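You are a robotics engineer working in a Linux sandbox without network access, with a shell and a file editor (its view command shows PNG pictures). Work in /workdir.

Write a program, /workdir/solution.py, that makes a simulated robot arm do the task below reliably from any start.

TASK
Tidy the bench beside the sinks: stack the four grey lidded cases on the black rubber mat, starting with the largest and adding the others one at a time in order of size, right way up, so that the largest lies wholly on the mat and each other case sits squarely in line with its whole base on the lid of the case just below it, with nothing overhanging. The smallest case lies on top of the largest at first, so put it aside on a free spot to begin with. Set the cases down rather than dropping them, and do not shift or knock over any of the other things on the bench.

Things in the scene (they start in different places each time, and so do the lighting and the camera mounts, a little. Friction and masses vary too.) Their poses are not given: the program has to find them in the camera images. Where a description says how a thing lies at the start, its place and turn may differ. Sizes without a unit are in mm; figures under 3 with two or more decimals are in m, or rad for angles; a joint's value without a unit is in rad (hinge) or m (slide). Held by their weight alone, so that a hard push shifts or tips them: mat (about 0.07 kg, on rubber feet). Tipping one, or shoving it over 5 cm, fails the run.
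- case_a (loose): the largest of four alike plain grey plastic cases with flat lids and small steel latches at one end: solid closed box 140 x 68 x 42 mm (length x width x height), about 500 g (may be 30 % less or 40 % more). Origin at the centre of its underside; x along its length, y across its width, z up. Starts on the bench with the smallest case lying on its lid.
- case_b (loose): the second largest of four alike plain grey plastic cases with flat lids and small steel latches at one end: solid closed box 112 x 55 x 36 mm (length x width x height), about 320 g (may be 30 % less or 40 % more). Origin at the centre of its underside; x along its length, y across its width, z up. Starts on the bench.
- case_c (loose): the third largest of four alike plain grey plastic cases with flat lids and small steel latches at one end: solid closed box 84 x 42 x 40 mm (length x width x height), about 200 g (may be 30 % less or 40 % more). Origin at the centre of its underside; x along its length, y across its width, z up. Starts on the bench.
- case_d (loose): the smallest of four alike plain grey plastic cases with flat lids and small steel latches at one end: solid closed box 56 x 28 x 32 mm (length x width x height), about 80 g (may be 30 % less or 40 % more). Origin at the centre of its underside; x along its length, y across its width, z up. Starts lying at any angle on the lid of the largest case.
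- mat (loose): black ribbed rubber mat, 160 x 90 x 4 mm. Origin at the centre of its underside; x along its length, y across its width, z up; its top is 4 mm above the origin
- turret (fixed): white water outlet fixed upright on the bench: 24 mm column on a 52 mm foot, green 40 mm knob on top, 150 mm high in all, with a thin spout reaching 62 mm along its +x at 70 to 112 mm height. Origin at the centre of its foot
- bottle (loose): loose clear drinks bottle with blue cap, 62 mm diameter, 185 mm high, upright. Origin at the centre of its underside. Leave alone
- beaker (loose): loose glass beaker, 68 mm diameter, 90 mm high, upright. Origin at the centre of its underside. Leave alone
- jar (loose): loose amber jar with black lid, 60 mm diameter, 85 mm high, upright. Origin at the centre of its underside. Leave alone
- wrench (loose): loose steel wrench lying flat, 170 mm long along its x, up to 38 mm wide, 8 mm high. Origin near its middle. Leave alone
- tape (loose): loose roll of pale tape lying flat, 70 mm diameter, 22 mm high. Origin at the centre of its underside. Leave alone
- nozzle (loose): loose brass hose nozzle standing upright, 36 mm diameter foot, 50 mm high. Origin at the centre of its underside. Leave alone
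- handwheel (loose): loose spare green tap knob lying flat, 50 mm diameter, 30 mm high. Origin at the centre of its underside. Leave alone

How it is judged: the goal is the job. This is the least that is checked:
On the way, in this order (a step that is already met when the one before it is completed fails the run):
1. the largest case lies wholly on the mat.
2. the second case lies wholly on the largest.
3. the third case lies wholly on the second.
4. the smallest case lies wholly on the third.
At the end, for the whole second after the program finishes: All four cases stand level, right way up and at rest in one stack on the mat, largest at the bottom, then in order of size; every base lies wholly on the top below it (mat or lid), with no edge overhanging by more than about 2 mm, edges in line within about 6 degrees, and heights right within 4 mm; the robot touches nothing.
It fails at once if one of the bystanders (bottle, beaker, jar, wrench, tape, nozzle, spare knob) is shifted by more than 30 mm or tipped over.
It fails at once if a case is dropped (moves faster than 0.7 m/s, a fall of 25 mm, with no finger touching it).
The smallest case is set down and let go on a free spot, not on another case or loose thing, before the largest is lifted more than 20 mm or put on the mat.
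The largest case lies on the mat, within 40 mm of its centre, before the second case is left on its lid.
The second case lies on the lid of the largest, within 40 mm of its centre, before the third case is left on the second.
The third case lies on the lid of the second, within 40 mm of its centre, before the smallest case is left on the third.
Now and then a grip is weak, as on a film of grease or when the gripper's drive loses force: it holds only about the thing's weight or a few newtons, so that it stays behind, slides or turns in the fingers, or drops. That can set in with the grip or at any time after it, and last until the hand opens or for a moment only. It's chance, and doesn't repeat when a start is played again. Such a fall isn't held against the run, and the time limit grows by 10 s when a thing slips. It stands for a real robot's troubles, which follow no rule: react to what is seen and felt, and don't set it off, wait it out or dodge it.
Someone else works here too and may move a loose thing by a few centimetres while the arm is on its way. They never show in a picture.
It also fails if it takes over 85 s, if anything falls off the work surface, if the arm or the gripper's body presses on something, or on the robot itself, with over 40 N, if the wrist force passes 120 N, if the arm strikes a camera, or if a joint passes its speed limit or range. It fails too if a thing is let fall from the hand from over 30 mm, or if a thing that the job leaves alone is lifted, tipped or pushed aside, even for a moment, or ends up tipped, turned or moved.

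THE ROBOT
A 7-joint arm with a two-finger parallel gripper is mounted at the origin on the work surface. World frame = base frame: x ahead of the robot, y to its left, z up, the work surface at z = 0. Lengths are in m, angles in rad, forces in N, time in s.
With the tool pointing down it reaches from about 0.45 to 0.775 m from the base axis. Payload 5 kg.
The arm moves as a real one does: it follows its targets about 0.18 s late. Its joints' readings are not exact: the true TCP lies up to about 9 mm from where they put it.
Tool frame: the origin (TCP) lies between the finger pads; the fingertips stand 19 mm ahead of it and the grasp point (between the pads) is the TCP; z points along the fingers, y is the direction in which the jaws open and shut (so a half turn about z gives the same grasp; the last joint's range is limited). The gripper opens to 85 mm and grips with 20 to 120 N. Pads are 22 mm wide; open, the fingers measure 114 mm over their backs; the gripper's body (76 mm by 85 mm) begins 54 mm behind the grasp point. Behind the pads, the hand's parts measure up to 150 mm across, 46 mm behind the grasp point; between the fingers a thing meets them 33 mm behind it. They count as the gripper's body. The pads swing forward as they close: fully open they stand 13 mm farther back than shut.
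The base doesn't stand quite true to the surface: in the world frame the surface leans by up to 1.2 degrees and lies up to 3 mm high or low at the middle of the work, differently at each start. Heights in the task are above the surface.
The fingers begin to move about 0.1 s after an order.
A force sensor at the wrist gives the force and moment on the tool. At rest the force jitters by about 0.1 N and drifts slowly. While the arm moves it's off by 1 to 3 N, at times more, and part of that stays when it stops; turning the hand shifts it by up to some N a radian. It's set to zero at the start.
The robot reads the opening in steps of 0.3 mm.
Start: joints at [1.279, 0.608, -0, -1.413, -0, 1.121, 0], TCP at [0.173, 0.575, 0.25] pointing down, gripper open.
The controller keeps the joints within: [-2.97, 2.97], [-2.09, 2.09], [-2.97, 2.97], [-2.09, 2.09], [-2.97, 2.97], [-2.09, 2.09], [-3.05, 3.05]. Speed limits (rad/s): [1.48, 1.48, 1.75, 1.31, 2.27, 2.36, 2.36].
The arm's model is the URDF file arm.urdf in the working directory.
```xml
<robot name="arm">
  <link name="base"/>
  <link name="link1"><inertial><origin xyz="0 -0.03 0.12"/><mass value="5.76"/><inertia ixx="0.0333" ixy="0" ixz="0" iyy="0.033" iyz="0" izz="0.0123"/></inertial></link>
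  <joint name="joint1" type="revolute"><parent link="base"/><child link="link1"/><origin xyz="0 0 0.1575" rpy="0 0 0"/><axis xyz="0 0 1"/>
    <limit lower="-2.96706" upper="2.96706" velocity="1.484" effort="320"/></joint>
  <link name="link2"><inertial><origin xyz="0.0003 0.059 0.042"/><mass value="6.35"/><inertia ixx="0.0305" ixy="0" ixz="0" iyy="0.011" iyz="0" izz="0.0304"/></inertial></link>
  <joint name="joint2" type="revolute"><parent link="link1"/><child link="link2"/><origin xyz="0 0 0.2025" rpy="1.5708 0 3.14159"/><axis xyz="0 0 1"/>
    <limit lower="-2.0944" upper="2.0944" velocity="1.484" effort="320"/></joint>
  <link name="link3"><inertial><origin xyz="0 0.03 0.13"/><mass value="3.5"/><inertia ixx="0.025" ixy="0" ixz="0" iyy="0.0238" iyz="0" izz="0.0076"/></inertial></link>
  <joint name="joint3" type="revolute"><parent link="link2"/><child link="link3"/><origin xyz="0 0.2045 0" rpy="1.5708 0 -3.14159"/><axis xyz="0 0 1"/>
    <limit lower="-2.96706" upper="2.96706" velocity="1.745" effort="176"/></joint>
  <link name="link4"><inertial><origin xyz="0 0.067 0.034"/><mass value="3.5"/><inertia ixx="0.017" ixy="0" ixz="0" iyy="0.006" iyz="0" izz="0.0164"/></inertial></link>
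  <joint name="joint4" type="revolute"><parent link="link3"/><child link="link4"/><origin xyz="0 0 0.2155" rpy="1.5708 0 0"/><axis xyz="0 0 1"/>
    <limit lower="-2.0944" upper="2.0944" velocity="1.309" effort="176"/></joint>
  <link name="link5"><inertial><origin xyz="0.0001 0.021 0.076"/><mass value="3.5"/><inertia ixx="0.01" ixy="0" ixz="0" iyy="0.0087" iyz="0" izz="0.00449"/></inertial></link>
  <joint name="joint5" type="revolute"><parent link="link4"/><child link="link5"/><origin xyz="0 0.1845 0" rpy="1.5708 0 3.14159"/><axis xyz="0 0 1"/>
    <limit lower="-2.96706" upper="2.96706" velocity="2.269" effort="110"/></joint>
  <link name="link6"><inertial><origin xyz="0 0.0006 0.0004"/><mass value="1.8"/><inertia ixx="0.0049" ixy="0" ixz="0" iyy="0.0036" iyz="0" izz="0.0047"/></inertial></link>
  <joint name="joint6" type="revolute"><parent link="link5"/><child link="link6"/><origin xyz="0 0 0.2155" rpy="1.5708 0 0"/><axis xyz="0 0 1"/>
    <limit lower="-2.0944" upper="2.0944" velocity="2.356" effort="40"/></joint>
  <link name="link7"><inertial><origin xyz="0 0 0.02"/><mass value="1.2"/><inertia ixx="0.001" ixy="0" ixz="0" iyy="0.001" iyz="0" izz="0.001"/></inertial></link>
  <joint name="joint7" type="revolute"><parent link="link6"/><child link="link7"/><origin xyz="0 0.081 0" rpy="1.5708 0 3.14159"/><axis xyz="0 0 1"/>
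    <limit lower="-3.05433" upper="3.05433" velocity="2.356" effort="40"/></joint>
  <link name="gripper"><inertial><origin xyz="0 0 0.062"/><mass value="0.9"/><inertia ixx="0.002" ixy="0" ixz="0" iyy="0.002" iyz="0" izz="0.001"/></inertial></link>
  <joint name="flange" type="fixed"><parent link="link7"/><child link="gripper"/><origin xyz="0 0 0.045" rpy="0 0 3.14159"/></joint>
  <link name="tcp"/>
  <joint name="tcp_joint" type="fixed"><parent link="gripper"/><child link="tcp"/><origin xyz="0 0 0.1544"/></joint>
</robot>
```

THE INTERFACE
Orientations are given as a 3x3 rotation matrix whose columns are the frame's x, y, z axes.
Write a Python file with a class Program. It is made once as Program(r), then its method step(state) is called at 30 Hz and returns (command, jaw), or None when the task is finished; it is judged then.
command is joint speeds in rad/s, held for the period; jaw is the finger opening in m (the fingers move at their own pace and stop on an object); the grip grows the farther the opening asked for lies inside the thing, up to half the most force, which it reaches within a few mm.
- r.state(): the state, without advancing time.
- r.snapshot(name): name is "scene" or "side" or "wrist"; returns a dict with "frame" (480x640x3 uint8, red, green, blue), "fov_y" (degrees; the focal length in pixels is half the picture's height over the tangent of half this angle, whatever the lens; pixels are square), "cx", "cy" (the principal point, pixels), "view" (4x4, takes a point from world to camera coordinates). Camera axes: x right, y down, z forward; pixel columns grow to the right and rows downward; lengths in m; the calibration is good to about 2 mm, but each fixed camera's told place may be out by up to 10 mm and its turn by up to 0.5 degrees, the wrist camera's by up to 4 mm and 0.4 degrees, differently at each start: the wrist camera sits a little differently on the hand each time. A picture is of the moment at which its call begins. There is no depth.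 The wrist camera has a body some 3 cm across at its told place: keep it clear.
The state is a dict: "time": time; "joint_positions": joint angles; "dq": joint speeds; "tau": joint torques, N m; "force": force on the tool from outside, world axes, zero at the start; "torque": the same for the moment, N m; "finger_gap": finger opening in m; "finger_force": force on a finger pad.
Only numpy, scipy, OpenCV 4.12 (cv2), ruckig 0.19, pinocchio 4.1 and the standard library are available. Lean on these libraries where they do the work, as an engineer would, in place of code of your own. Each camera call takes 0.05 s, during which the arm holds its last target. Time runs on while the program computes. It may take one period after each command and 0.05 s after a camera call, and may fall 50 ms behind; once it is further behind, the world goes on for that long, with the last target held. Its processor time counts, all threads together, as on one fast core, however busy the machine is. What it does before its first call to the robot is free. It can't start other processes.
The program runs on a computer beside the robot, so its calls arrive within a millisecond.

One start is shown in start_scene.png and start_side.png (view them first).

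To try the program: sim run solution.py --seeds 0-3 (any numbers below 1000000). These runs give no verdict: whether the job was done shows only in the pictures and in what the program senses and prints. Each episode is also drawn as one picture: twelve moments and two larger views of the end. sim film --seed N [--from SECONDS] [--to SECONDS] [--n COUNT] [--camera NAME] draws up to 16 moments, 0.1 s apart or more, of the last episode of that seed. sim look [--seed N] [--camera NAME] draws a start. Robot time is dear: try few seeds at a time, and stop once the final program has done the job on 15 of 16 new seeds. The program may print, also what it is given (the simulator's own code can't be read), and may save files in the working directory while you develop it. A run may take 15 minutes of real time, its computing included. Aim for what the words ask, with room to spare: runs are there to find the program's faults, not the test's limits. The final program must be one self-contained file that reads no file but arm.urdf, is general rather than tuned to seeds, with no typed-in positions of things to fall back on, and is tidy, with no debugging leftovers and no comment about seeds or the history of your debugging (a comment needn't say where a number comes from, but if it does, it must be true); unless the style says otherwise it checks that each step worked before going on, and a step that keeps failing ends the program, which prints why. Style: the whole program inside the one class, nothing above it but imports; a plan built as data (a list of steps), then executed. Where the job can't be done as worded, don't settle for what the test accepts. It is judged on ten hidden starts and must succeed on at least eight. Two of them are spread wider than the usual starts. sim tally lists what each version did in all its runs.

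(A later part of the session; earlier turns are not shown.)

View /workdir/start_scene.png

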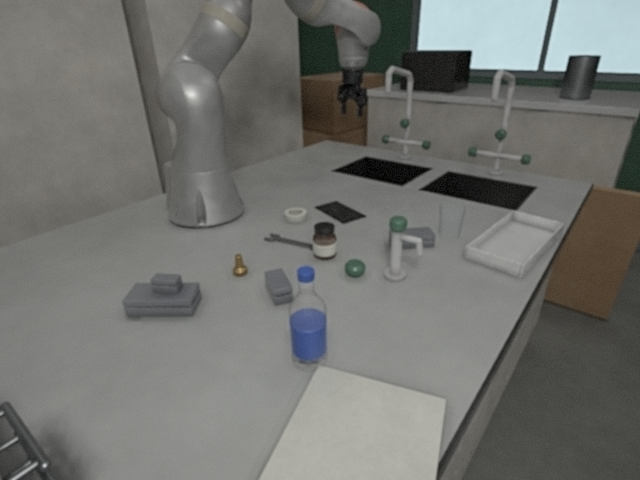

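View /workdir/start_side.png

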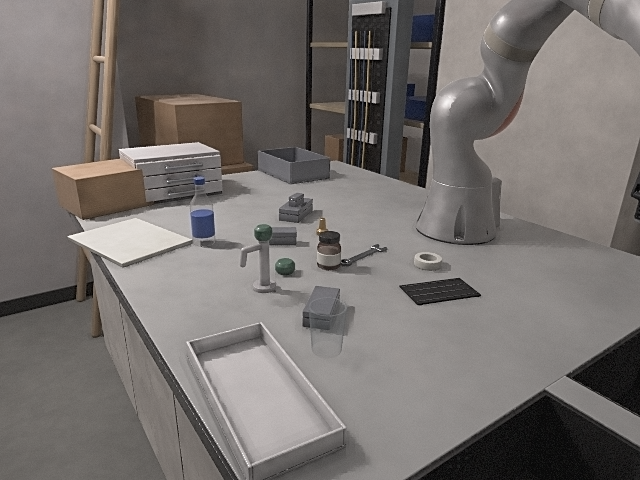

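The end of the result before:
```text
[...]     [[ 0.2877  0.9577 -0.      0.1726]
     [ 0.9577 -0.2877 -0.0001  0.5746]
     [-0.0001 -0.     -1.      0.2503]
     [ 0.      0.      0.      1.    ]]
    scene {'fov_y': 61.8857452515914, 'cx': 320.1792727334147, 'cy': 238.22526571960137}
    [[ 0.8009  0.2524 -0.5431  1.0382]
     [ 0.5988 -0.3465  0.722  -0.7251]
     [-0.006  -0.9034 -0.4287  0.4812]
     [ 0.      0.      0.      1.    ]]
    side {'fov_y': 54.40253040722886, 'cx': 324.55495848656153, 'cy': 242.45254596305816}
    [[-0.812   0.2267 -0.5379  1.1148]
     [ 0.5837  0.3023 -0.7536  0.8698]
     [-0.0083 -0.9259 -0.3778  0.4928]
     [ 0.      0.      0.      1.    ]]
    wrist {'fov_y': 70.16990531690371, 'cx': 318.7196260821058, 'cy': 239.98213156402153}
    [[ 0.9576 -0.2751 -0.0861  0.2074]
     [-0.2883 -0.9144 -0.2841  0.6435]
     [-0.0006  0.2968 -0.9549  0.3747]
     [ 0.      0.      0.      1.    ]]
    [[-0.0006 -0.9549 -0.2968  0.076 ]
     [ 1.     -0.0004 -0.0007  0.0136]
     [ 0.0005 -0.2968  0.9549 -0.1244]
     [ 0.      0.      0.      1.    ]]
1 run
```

```bash
cd /workdir; cat > probe.py <<'E'
import numpy as np, pinocchio as pin, pickle, time
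class Program:
    def __init__(s,r):
        s.r=r; s.m=pin.buildModelFromUrdf('arm.urdf'); s.d=s.m.createData(); s.f=s.m.getFrameId('tcp'); s.g=s.run(); s.log=[]; s.sh=[]
    def fk(s,q):
        pin.framesForwardKinematics(s.m,s.d,q); return s.d.oMf[s.f].copy()
    def ik(s,p,yaw,q):
        c,n=np.cos(yaw),np.sin(yaw); R=np.array([[c,n,0],[n,-c,0],[0,0,-1]]); q=q.copy()
        for i in range(60):
            T=s.fk(q); e=np.r_[p-T.translation,pin.log3(R@T.rotation.T)]
            J=pin.computeFrameJacobian(s.m,s.d,q,s.f,pin.LOCAL_WORLD_ALIGNED); J[:,2]=0
            q+=.5*np.linalg.lstsq(J,e,rcond=None)[0]
        return q
    def go(s,q,T):
        n=int(T*30); q0=s.q.copy()
        for i in range(1,n+1):
            u=i/n; qq=q0+(q-q0)*(u**3*(10-15*u+6*u*u)); yield (qq-s.q)*30; s.q=qq
        for i in range(12): yield np.zeros(7)
    def snap(s,n):
        st=s.r.state(); p=s.r.snapshot(n); p['name']=n; p['st']=st; s.sh.append(p)
    def run(s):
        s.q=s.st['joint_positions'].copy()
        for n in('scene','side','wrist'): s.snap(n)
        for a in (.8,.4,0,-.4,-.8):
            yield from s.go(s.ik(np.array([.6*np.cos(a),.6*np.sin(a),.32]),a,s.q),.8)
            s.snap('wrist')
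        pickle.dump((s.sh,s.log),open('data/sw_%d.pkl'%int(s.sh[0]['cx']*1000),'wb')); print(int(s.sh[0]['cx']*1000))
    def step(s,st):
        s.st=st; v=next(s.g,None)
        if v is None: return None
        s.log.append((st,s.q.copy(),v)); return v,.085
E
sim run probe.py --seeds 0-5
```

```text
seed 0: ran (7.7 s)
  peaks (forces smoothed over 0.04 s; joint_speed as a share of its limit): {'wrist_N': 4.37, 'joint_speed': 0.68}
  printed:
    320179
seed 1: ran (7.7 s)
  peaks (forces smoothed over 0.04 s; joint_speed as a share of its limit): {'wrist_N': 4.37, 'joint_speed': 0.68}
  printed:
    320179
seed 2: ran (7.7 s)
  peaks (forces smoothed over 0.04 s; joint_speed as a share of its limit): {'wrist_N': 4.37, 'joint_speed': 0.68}
  printed:
    320179
seed 3: ran (7.7 s)
  peaks (forces smoothed over 0.04 s; joint_speed as a share of its limit): {'wrist_N': 4.37, 'joint_speed': 0.68}
  printed:
    320179
seed 4: ran (7.7 s)
  peaks (forces smoothed over 0.04 s; joint_speed as a share of its limit): {'wrist_N': 4.36, 'joint_speed': 0.68}
  printed:
    320179
seed 5: ran (7.7 s)
  peaks (forces smoothed over 0.04 s; joint_speed as a share of its limit): {'wrist_N': 4.37, 'joint_speed': 0.68}
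  printed:
    320179
seed 0 drawn, picture: /workdir/pics/film_7_0.png
seed 1 drawn, picture: /workdir/pics/film_7_1.png
seed 2 drawn, picture: /workdir/pics/film_7_2.png
seed 3 drawn, picture: /workdir/pics/film_7_3.png
seed 4 drawn, picture: /workdir/pics/film_7_4.png
seed 5 drawn, picture: /workdir/pics/film_7_5.png
6 run
```

```bash
cd /workdir; ls -la data; cat > show.py <<'E'
import pickle,sys,cv2,numpy as np
def tile(I,n=3):
    I=list(I)
    while len(I)%n: I.append(I[0]*0)
    return np.vstack([np.hstack(I[k:k+n]) for k in range(0,len(I),n)])
if __name__=='__main__':
    sh,log=pickle.load(open(sys.argv[1],'rb'))
    cv2.imwrite('m.png',tile([p['frame'][...,::-1] for p in sh]))
E
python3 show.py data/sw_320179.pkl; python3 -c "
import pickle,numpy as np
np.set_printoptions(precision=4,suppress=True,linewidth=200)
sh,log=pickle.load(open('data/sw_320179.pkl','rb'))
for st,q,v in log[:80]: print(round(st['time'],3),round(q[0],4),round(v[0],3),st['joint_positions']-q,st['force'])
"
```

View /workdir/m.png

```text
total 7320
drwxr-xr-x 2 agent agent    4096 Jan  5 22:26 .
drwxr-xr-x 4 agent agent    4096 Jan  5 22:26 ..
-rw-r--r-- 1 agent agent 7484090 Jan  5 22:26 sw_320179.pkl
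0.0 1.279 -0.01 [0. 0. 0. 0. 0. 0. 0.] [0. 0. 0.]
0.183 1.2787 -0.063 [ 0.0003  0.     -0.0001 -0.0001 -0.     -0.0001  0.0001] [0.1257 0.0302 0.0682]
0.217 1.2766 -0.158 [ 0.0024  0.0003 -0.     -0.0005 -0.     -0.0008  0.    ] [-0.0611  0.0462  0.1798]
0.25 1.2713 -0.279 [ 0.0075  0.001  -0.0001 -0.0014  0.     -0.0023  0.    ] [-0.3051  0.0119  0.0883]
0.283 1.262 -0.417 [ 0.0163  0.0021  0.     -0.003  -0.     -0.0051  0.    ] [-0.9201 -0.165   0.1242]
0.317 1.2481 -0.56 [ 0.0288  0.0038  0.0001 -0.0052  0.     -0.009   0.0001] [-1.6526  0.4087 -0.2027]
0.35 1.2294 -0.7 [ 0.0445  0.0058  0.0002 -0.0081  0.0001 -0.0138  0.0001] [-2.7647  0.6635 -0.6675]
0.383 1.2061 -0.828 [ 0.0626  0.0081  0.0004 -0.0114  0.0001 -0.0193  0.0001] [-4.6263  1.2336 -1.364 ]
0.417 1.1785 -0.939 [ 0.082   0.0107  0.0005 -0.015   0.0001 -0.0253 -0.    ] [-4.1467  1.922  -0.3466]
0.45 1.1472 -1.026 [ 0.1016  0.0132  0.0005 -0.0185  0.0001 -0.0313  0.    ] [-4.4992  2.9535 -0.6157]
0.483 1.113 -1.087 [ 0.1205  0.0157  0.0007 -0.0219  0.0001 -0.0372  0.    ] [-4.1076  3.064  -1.1296]
0.517 1.0768 -1.118 [ 0.1375  0.0179  0.0007 -0.0249  0.0001 -0.0425  0.    ] [-3.4715  2.873  -1.4445]
0.55 1.0395 -1.118 [ 0.1519  0.0198  0.0006 -0.0276  0.0001 -0.047   0.    ] [-5.1606  2.2543 -2.596 ]
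0.583 1.0023 -1.087 [ 0.163   0.0212  0.0006 -0.0296  0.0001 -0.0504  0.    ] [-4.0105  2.4135 -0.8096]
0.617 0.966 -1.026 [ 0.1701  0.0222  0.0006 -0.0308  0.0001 -0.0527  0.    ] [-2.1934  0.6946  0.3119]
0.65 0.9318 -0.939 [ 0.173   0.0225  0.0004 -0.0313  0.0001 -0.0537  0.    ] [-0.9674  1.1501 -0.0311]
0.683 0.9005 -0.828 [ 0.1713  0.0224  0.0003 -0.031   0.     -0.0533  0.0001] [-0.2926  1.5156  1.9868]
0.717 0.8729 -0.7 [ 0.1655  0.0216  0.0001 -0.03    0.     -0.0515  0.0001] [-0.756   1.7235  0.235 ]
0.75 0.8496 -0.56 [ 0.1554  0.0203 -0.     -0.0281  0.     -0.0485  0.    ] [-0.4624  1.9222 -0.127 ]
0.783 0.8309 -0.417 [ 0.1417  0.0184 -0.0002 -0.0256 -0.     -0.0442  0.    ] [3.1338 0.873  0.6933]
0.817 0.817 -0.279 [ 0.125   0.0162 -0.0004 -0.0226 -0.0001 -0.0391  0.    ] [ 4.1062 -0.8201  2.8038]
0.85 0.8077 -0.158 [ 0.1063  0.0138 -0.0004 -0.0192 -0.0001 -0.0333  0.0001] [3.4427 0.5813 0.524 ]
0.883 0.8024 -0.063 [ 0.0866  0.0112 -0.0005 -0.0157 -0.0001 -0.0272  0.    ] [ 4.0275 -0.5192  0.4606]
0.917 0.8003 -0.01 [ 0.0674  0.0087 -0.0007 -0.0122 -0.0002 -0.0213  0.    ] [ 5.2236 -0.8462 -0.2212]
0.95 0.8 0.0 [ 0.0501  0.0065 -0.0007 -0.0091 -0.0001 -0.0159  0.0001] [ 4.1397 -2.4652 -0.8701]
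0.983 0.8 0.0 [ 0.0362  0.0046 -0.0007 -0.0066 -0.0002 -0.0117  0.0001] [ 3.1402 -2.9539  0.8662]
1.017 0.8 0.0 [ 0.0257  0.0032 -0.0007 -0.0047 -0.0001 -0.0084  0.0001] [ 2.4558 -1.1232  0.0241]
1.05 0.8 0.0 [ 0.0181  0.0023 -0.0005 -0.0033 -0.0001 -0.0059  0.0001] [ 2.3416 -0.3048  1.2027]
1.083 0.8 0.0 [ 0.0126  0.0016 -0.0005 -0.0024 -0.0001 -0.0042  0.    ] [ 1.8283 -0.1733  1.5608]
1.117 0.8 0.0 [ 0.0088  0.0011 -0.0003 -0.0016 -0.0001 -0.003   0.    ] [ 1.2589 -0.5077  0.3053]
1.15 0.8 0.0 [ 0.0061  0.0007 -0.0003 -0.0011 -0.0001 -0.0021  0.0001] [ 0.6794 -0.0389  0.7028]
1.183 0.8 0.0 [ 0.0042  0.0005 -0.0002 -0.0008 -0.0001 -0.0015  0.    ] [0.5508 0.1039 0.4532]
1.217 0.8 0.0 [ 0.0029  0.0003 -0.0001 -0.0005 -0.     -0.001   0.0001] [ 0.6735 -0.314   0.1104]
1.25 0.8 0.0 [ 0.002   0.0003 -0.0001 -0.0004 -0.     -0.0007  0.0001] [0.487  0.178  0.0674]
1.283 0.8 0.0 [ 0.0014  0.0002 -0.     -0.0003 -0.0001 -0.0005  0.    ] [0.339  0.301  0.1081]
1.317 0.8 0.0 [ 0.0009  0.0001 -0.0001 -0.0002 -0.     -0.0003  0.    ] [ 0.3551  0.3544 -0.117 ]
1.35 0.8 -0.008 [ 0.0007  0.0001 -0.0001 -0.0002 -0.     -0.0003  0.0001] [ 0.344   0.2104 -0.0063]
1.433 0.7997 -0.053 [ 0.0006  0.     -0.0001 -0.0001 -0.     -0.0001  0.    ] [0.427  0.5427 0.223 ]
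1.467 0.798 -0.132 [ 0.0022  0.     -0.     -0.0001  0.     -0.0001  0.    ] [0.1636 0.5032 0.0374]
1.5 0.7936 -0.233 [ 0.0064  0.     -0.     -0.      0.     -0.      0.0001] [ 0.0795  0.468  -0.0963]
1.533 0.7858 -0.348 [ 0.0137  0.      0.     -0.      0.     -0.      0.0001] [-0.4901  0.5474 -0.0662]
1.567 0.7742 -0.468 [ 0.0242 -0.      0.0001 -0.      0.     -0.      0.    ] [-1.0433  1.0354  0.1549]
1.6 0.7586 -0.585 [ 0.0372  0.      0.0002 -0.      0.     -0.      0.0001] [-1.7837  1.6206  0.1494]
1.633 0.7391 -0.692 [ 0.0523 -0.      0.0003 -0.      0.     -0.      0.0001] [-2.3663  1.933   0.1774]
1.667 0.716 -0.784 [ 0.0684 -0.      0.0003 -0.      0.     -0.      0.0001] [-2.8562  3.0024  0.5242]
1.7 0.6899 -0.857 [ 0.0848 -0.      0.0005 -0.0001  0.0001 -0.      0.0001] [-2.6397  2.5579 -0.4363]
1.733 0.6613 -0.907 [ 0.1006 -0.      0.0005 -0.      0.0001 -0.      0.    ] [-2.034   2.3263 -1.2436]
1.767 0.6311 -0.933 [ 0.1148 -0.      0.0005 -0.      0.0001 -0.      0.    ] [-0.9719  1.7866 -0.3753]
1.8 0.6 -0.933 [ 0.1269 -0.      0.0005 -0.      0.      0.      0.    ] [-0.8442  2.4726 -0.2412]
1.833 0.5689 -0.907 [ 0.1361  0.      0.0005  0.      0.0001 -0.0001  0.0001] [0.5919 3.6632 0.3426]
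1.867 0.5386 -0.857 [ 0.142   0.      0.0005 -0.      0.     -0.0001  0.    ] [ 0.6789  3.2412 -0.6703]
1.9 0.5101 -0.784 [ 0.1445  0.      0.0004  0.      0.     -0.0001  0.    ] [1.2095 2.7459 0.7777]
1.933 0.4839 -0.692 [ 0.1432  0.0001  0.0002  0.      0.     -0.0001  0.    ] [ 1.8257 -0.3228  0.1859]
1.967 0.4609 -0.585 [ 0.1382  0.0001  0.0002 -0.     -0.     -0.0001  0.    ] [1.7661 1.0317 0.5079]
2.0 0.4414 -0.468 [ 0.1298  0.0001 -0.      0.     -0.     -0.0001  0.0001] [ 1.3379 -0.7141  1.8396]
2.033 0.4258 -0.348 [ 0.1183  0.     -0.0001  0.0001 -0.0001 -0.0001  0.    ] [ 1.3701 -1.384   1.0112]
2.067 0.4142 -0.233 [ 0.1044  0.     -0.0003  0.     -0.0001 -0.0001  0.    ] [ 2.9508 -0.2449  2.0509]
2.1 0.4064 -0.132 [ 0.0888  0.     -0.0004  0.     -0.     -0.      0.    ] [ 1.3238 -2.7379  1.0606]
2.133 0.402 -0.053 [ 0.0723  0.     -0.0005 -0.     -0.0001 -0.      0.    ] [ 1.3082 -1.5823  1.2479]
2.167 0.4003 -0.008 [ 0.0562 -0.     -0.0006 -0.     -0.0001  0.      0.0001] [ 1.1773 -3.0132  0.4741]
2.2 0.4 0.0 [ 0.0418  0.0001 -0.0006 -0.     -0.0001  0.      0.0001] [ 1.94   -2.6897  0.6199]
2.233 0.4 0.0 [ 0.0302 -0.     -0.0006  0.     -0.0001  0.0001  0.0001] [ 1.6558 -2.1711 -0.3234]
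2.267 0.4 0.0 [ 0.0215 -0.     -0.0005 -0.     -0.0001  0.      0.    ] [ 1.0799 -2.4151 -0.369 ]
2.3 0.4 0.0 [ 0.0151 -0.     -0.0004  0.     -0.0001 -0.      0.    ] [ 0.8891 -1.0642 -0.2721]
2.333 0.4 0.0 [ 0.0106  0.     -0.0004 -0.     -0.     -0.      0.    ] [ 0.311  -0.7028 -0.2807]
2.367 0.4 0.0 [ 0.0074 -0.     -0.0003  0.     -0.0001 -0.      0.0001] [ 0.9753 -0.7898 -0.1162]
2.4 0.4 0.0 [ 0.0051  0.     -0.0002 -0.     -0.0001 -0.      0.0001] [ 0.6361 -0.4764 -0.4663]
2.433 0.4 0.0 [ 0.0035 -0.     -0.0002 -0.     -0.      0.      0.0001] [ 0.4391 -0.199   0.1103]
2.467 0.4 0.0 [ 0.0024  0.     -0.0001 -0.0001  0.      0.      0.    ] [ 0.4409 -0.1654  0.137 ]
2.5 0.4 0.0 [ 0.0017  0.     -0.0001 -0.      0.     -0.      0.0001] [ 0.4426  0.006  -0.0742]
2.533 0.4 0.0 [ 0.0012 -0.     -0.     -0.     -0.      0.      0.0001] [0.073  0.45   0.0217]
2.567 0.4 0.0 [ 0.0008 -0.     -0.     -0.0001 -0.      0.      0.    ] [ 0.1053  0.4527 -0.2157]
2.6 0.4 -0.008 [ 0.0006 -0.     -0.0001  0.     -0.0001  0.      0.0001] [-0.14    0.6959 -0.1332]
2.683 0.3997 -0.053 [ 0.0005 -0.     -0.0001  0.     -0.      0.      0.    ] [-0.076   0.6486  0.2109]
2.717 0.398 -0.132 [ 0.0021  0.     -0.     -0.      0.     -0.      0.    ] [-0.0394  0.7614  0.1535]
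2.75 0.3936 -0.233 [ 0.0064 -0.     -0.0001 -0.     -0.      0.      0.    ] [-0.1327  0.9344  0.1548]
2.783 0.3858 -0.348 [ 0.0137  0.      0.     -0.0001 -0.      0.      0.    ] [-0.5255  1.2203  0.1623]
2.817 0.3742 -0.468 [ 0.0242 -0.      0.0001 -0.0001  0.0001  0.      0.0001] [-0.3723  1.8607  0.2926]
2.85 0.3586 -0.585 [ 0.0372 -0.      0.0001 -0.      0.0001 -0.     -0.    ] [-0.5453  2.7246 -0.1327]
2.883 0.3391 -0.692 [ 0.0523 -0.      0.0003 -0.      0.     -0.      0.    ] [-1.5814  3.7026  0.33  ]
```

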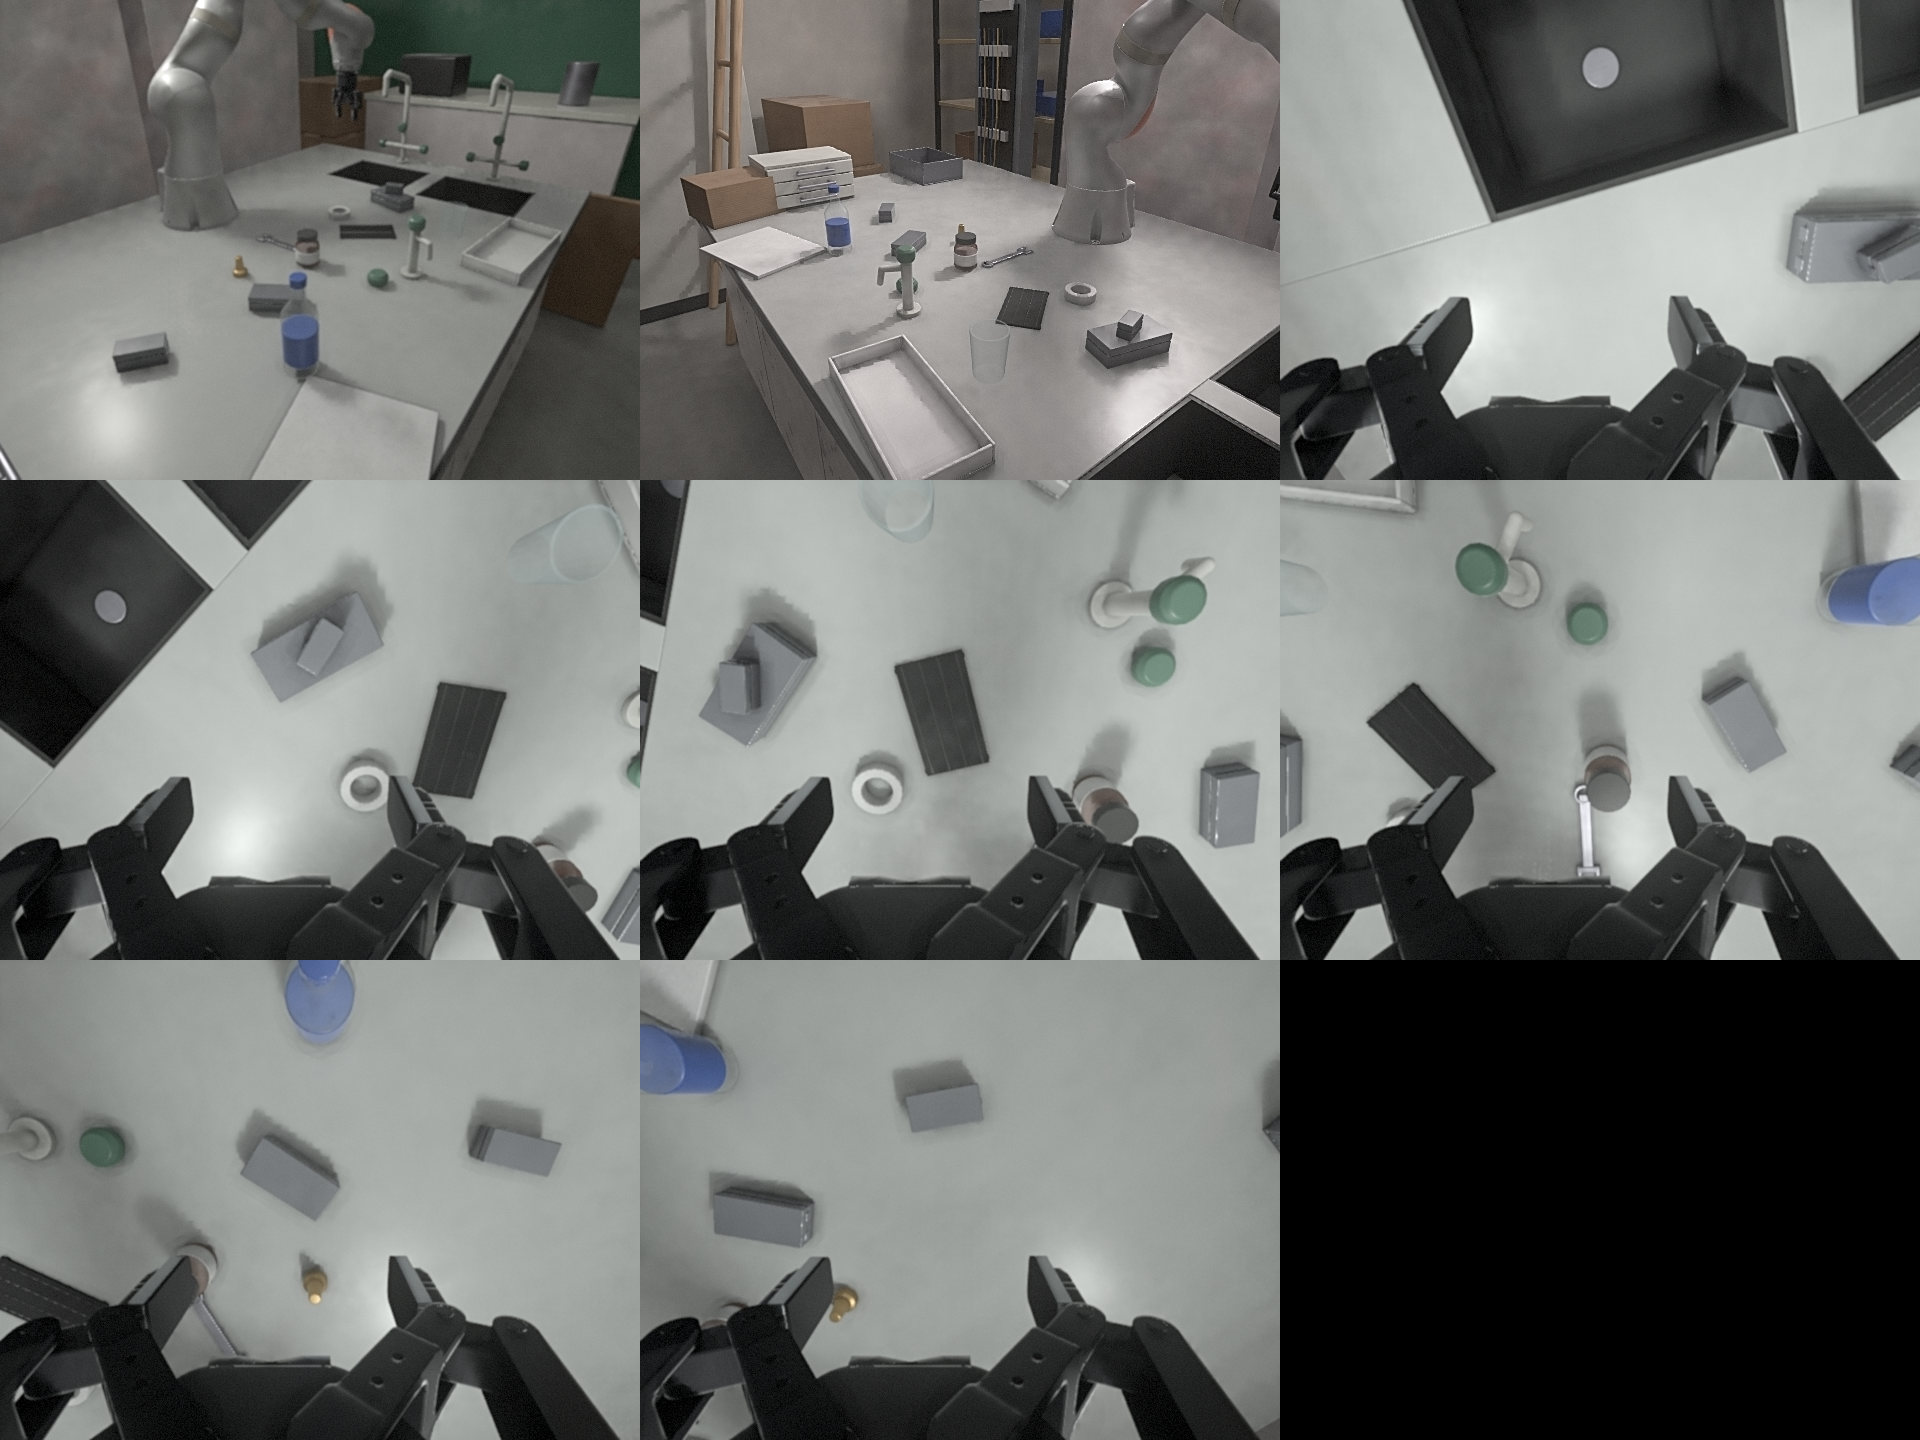

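```bash
cd /workdir; sed -i "s/int(s.sh\[0\]\['cx'\]\*1000)/int(s.sh[0]['frame'].sum()%100000)/g" probe.py; sim run probe.py --seeds 6-10 | grep -v peaks; cat > chroma.py <<'E'
import pickle,sys,cv2,numpy as np,glob
from show import tile
I=[]
for f in sorted(glob.glob('data/sw_*.pkl')):
    sh,log=pickle.load(open(f,'rb'))
    for p in (sh[4],sh[6]):
        im=cv2.GaussianBlur(p['frame'].astype(np.float32),(0,0),1.2)+5
        c=np.log(im[...,2]/im[...,1]); c-=np.median(c[:290])
        I+=[p['frame'][:400,:,::-1],cv2.applyColorMap(np.clip(128+c*900,0,255).astype(np.uint8),cv2.COLORMAP_JET)[:400]]
cv2.imwrite('m.png',cv2.resize(tile(I,4),None,fx=.78,fy=.78,interpolation=cv2.INTER_AREA))
E
python3 chroma.py
```

View /workdir/m.png

```text
seed 6: ran (7.7 s)
  printed:
    64632
seed 7: ran (7.7 s)
  printed:
    42587
seed 8: ran (7.7 s)
  printed:
    91957
seed 9: ran (7.7 s)
  printed:
    14486
seed 10: ran (7.7 s)
  printed:
    35767
seed 6 drawn, picture: /workdir/pics/film_12_6.png
seed 7 drawn, picture: /workdir/pics/film_12_7.png
seed 8 drawn, picture: /workdir/pics/film_12_8.png
seed 9 drawn, picture: /workdir/pics/film_12_9.png
seed 10 drawn, picture: /workdir/pics/film_12_10.png
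5 run
```

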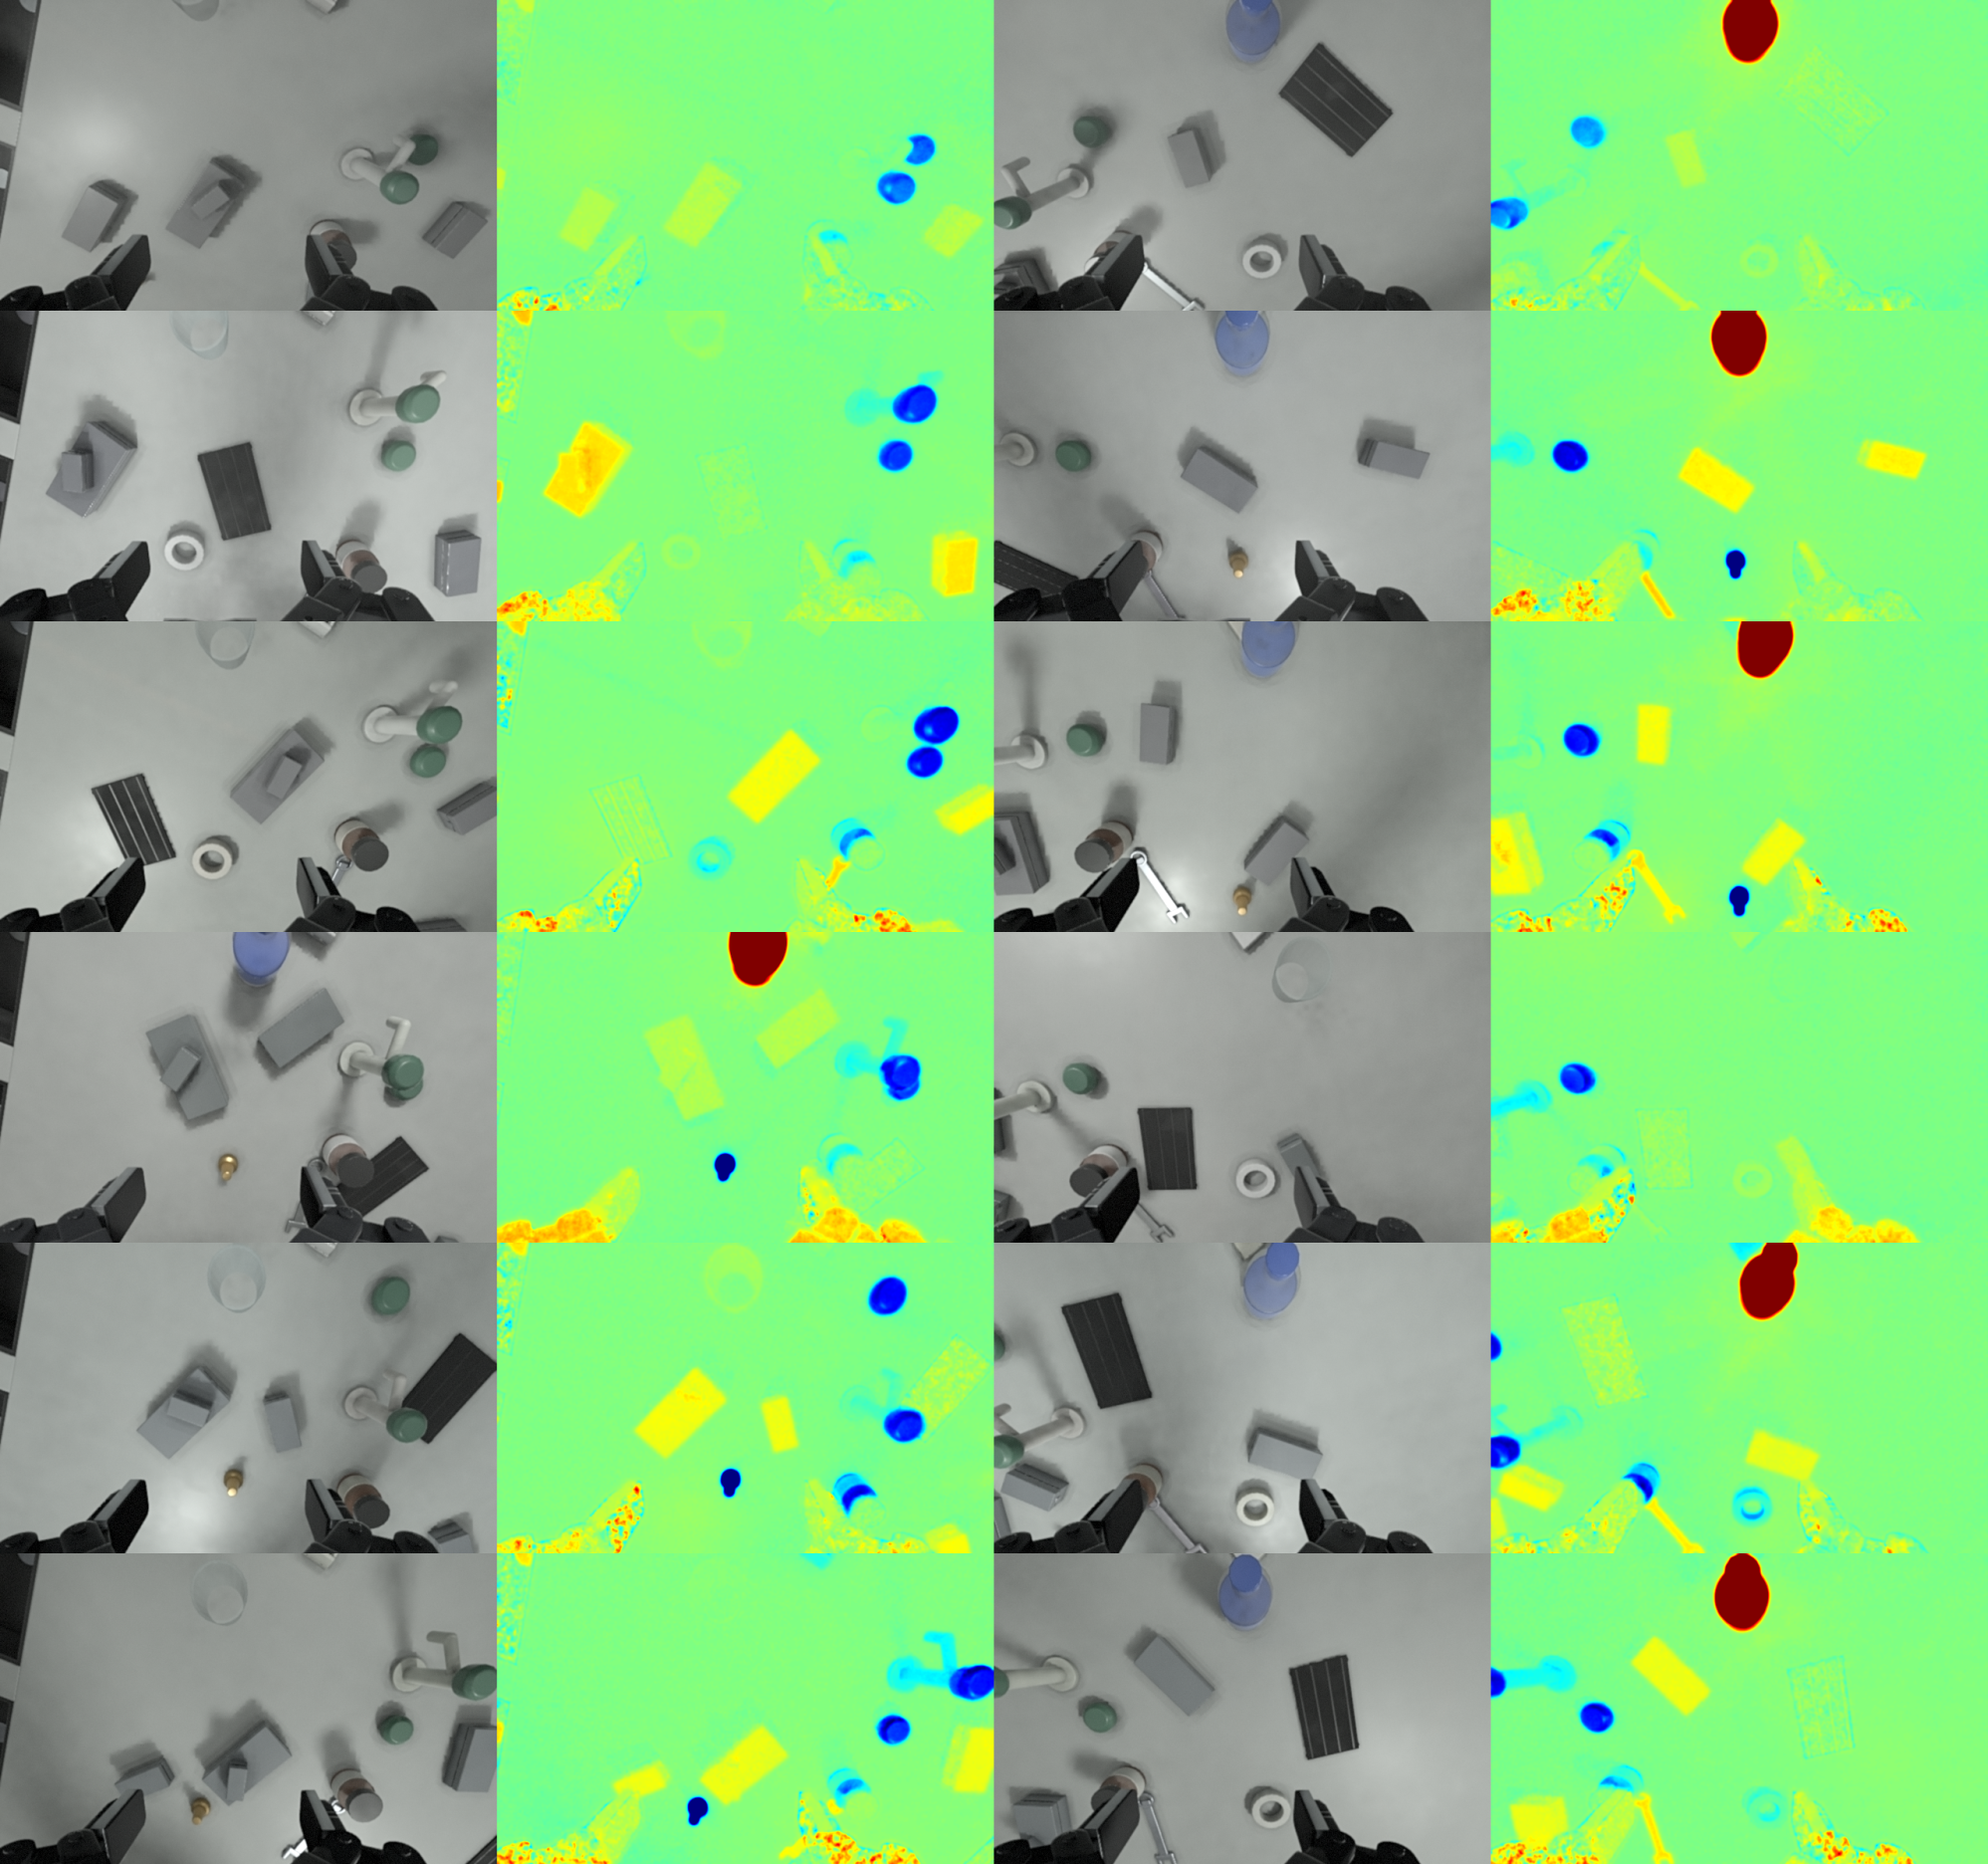

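```bash
cd /workdir; cat > t1.py <<'E'
import pickle,sys,cv2,numpy as np,glob
from show import tile
from scipy.ndimage import map_coordinates as mc
I=[]
for f in sorted(glob.glob('data/sw_*.pkl')):
    sh,log=pickle.load(open(f,'rb'))
    g=sh[2]['frame'].mean(2)
    a,b=np.array([230,215.]),np.array([505,136.]); t=np.linspace(0,1,60); P=a+np.outer(t,b-a)
    o=np.arange(-12,12,.1); pr=mc(cv2.GaussianBlur(g,(0,0),1),[P[:,1,None]+o,P[:,0,None]+0*o],order=3); y=o[np.diff(pr,axis=1).argmax(1)]
    print(f,'sag px',np.polyfit(t*2-1,y,2)[0])
    p=sh[4]; im=cv2.GaussianBlur(p['frame'].astype(np.float32),(0,0),1.2)+5; L=np.log(im); c=L-L.mean(2,keepdims=True); c-=np.median(c[:290],axis=(0,1))
    l=L.mean(2); G=np.hypot(cv2.Sobel(l,-1,1,0),cv2.Sobel(l,-1,0,1))/8
    I+=[np.clip(128+c*2500,0,255).astype(np.uint8)[:400,:,::-1],cv2.cvtColor(np.clip(G*12000,0,255).astype(np.uint8),cv2.COLOR_GRAY2BGR)[:400]]
cv2.imwrite('m.png',cv2.resize(tile(I,4),None,fx=.78,fy=.78,interpolation=cv2.INTER_AREA))
sh,log=pickle.load(open('data/sw_320179.pkl','rb'))
cv2.imwrite('m2.png',cv2.resize(tile([sh[2]['frame'][160:320,480:640],sh[3]['frame'][80:240,240:400],sh[4]['frame'][120:280,40:200],sh[4]['frame'][150:310,220:380]],2)[...,::-1],None,fx=4,fy=4,interpolation=cv2.INTER_CUBIC))
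E
python3 t1.py
```

View /workdir/m.png

View /workdir/m2.png

```text
data/sw_14486.pkl sag px -0.05976494830321403
data/sw_320179.pkl sag px 0.1934964167836757
data/sw_35767.pkl sag px 0.1329649063622594
data/sw_42587.pkl sag px -5.186007904958126
data/sw_64632.pkl sag px -4.933896383048542
data/sw_91957.pkl sag px 0.22653927861558373
```

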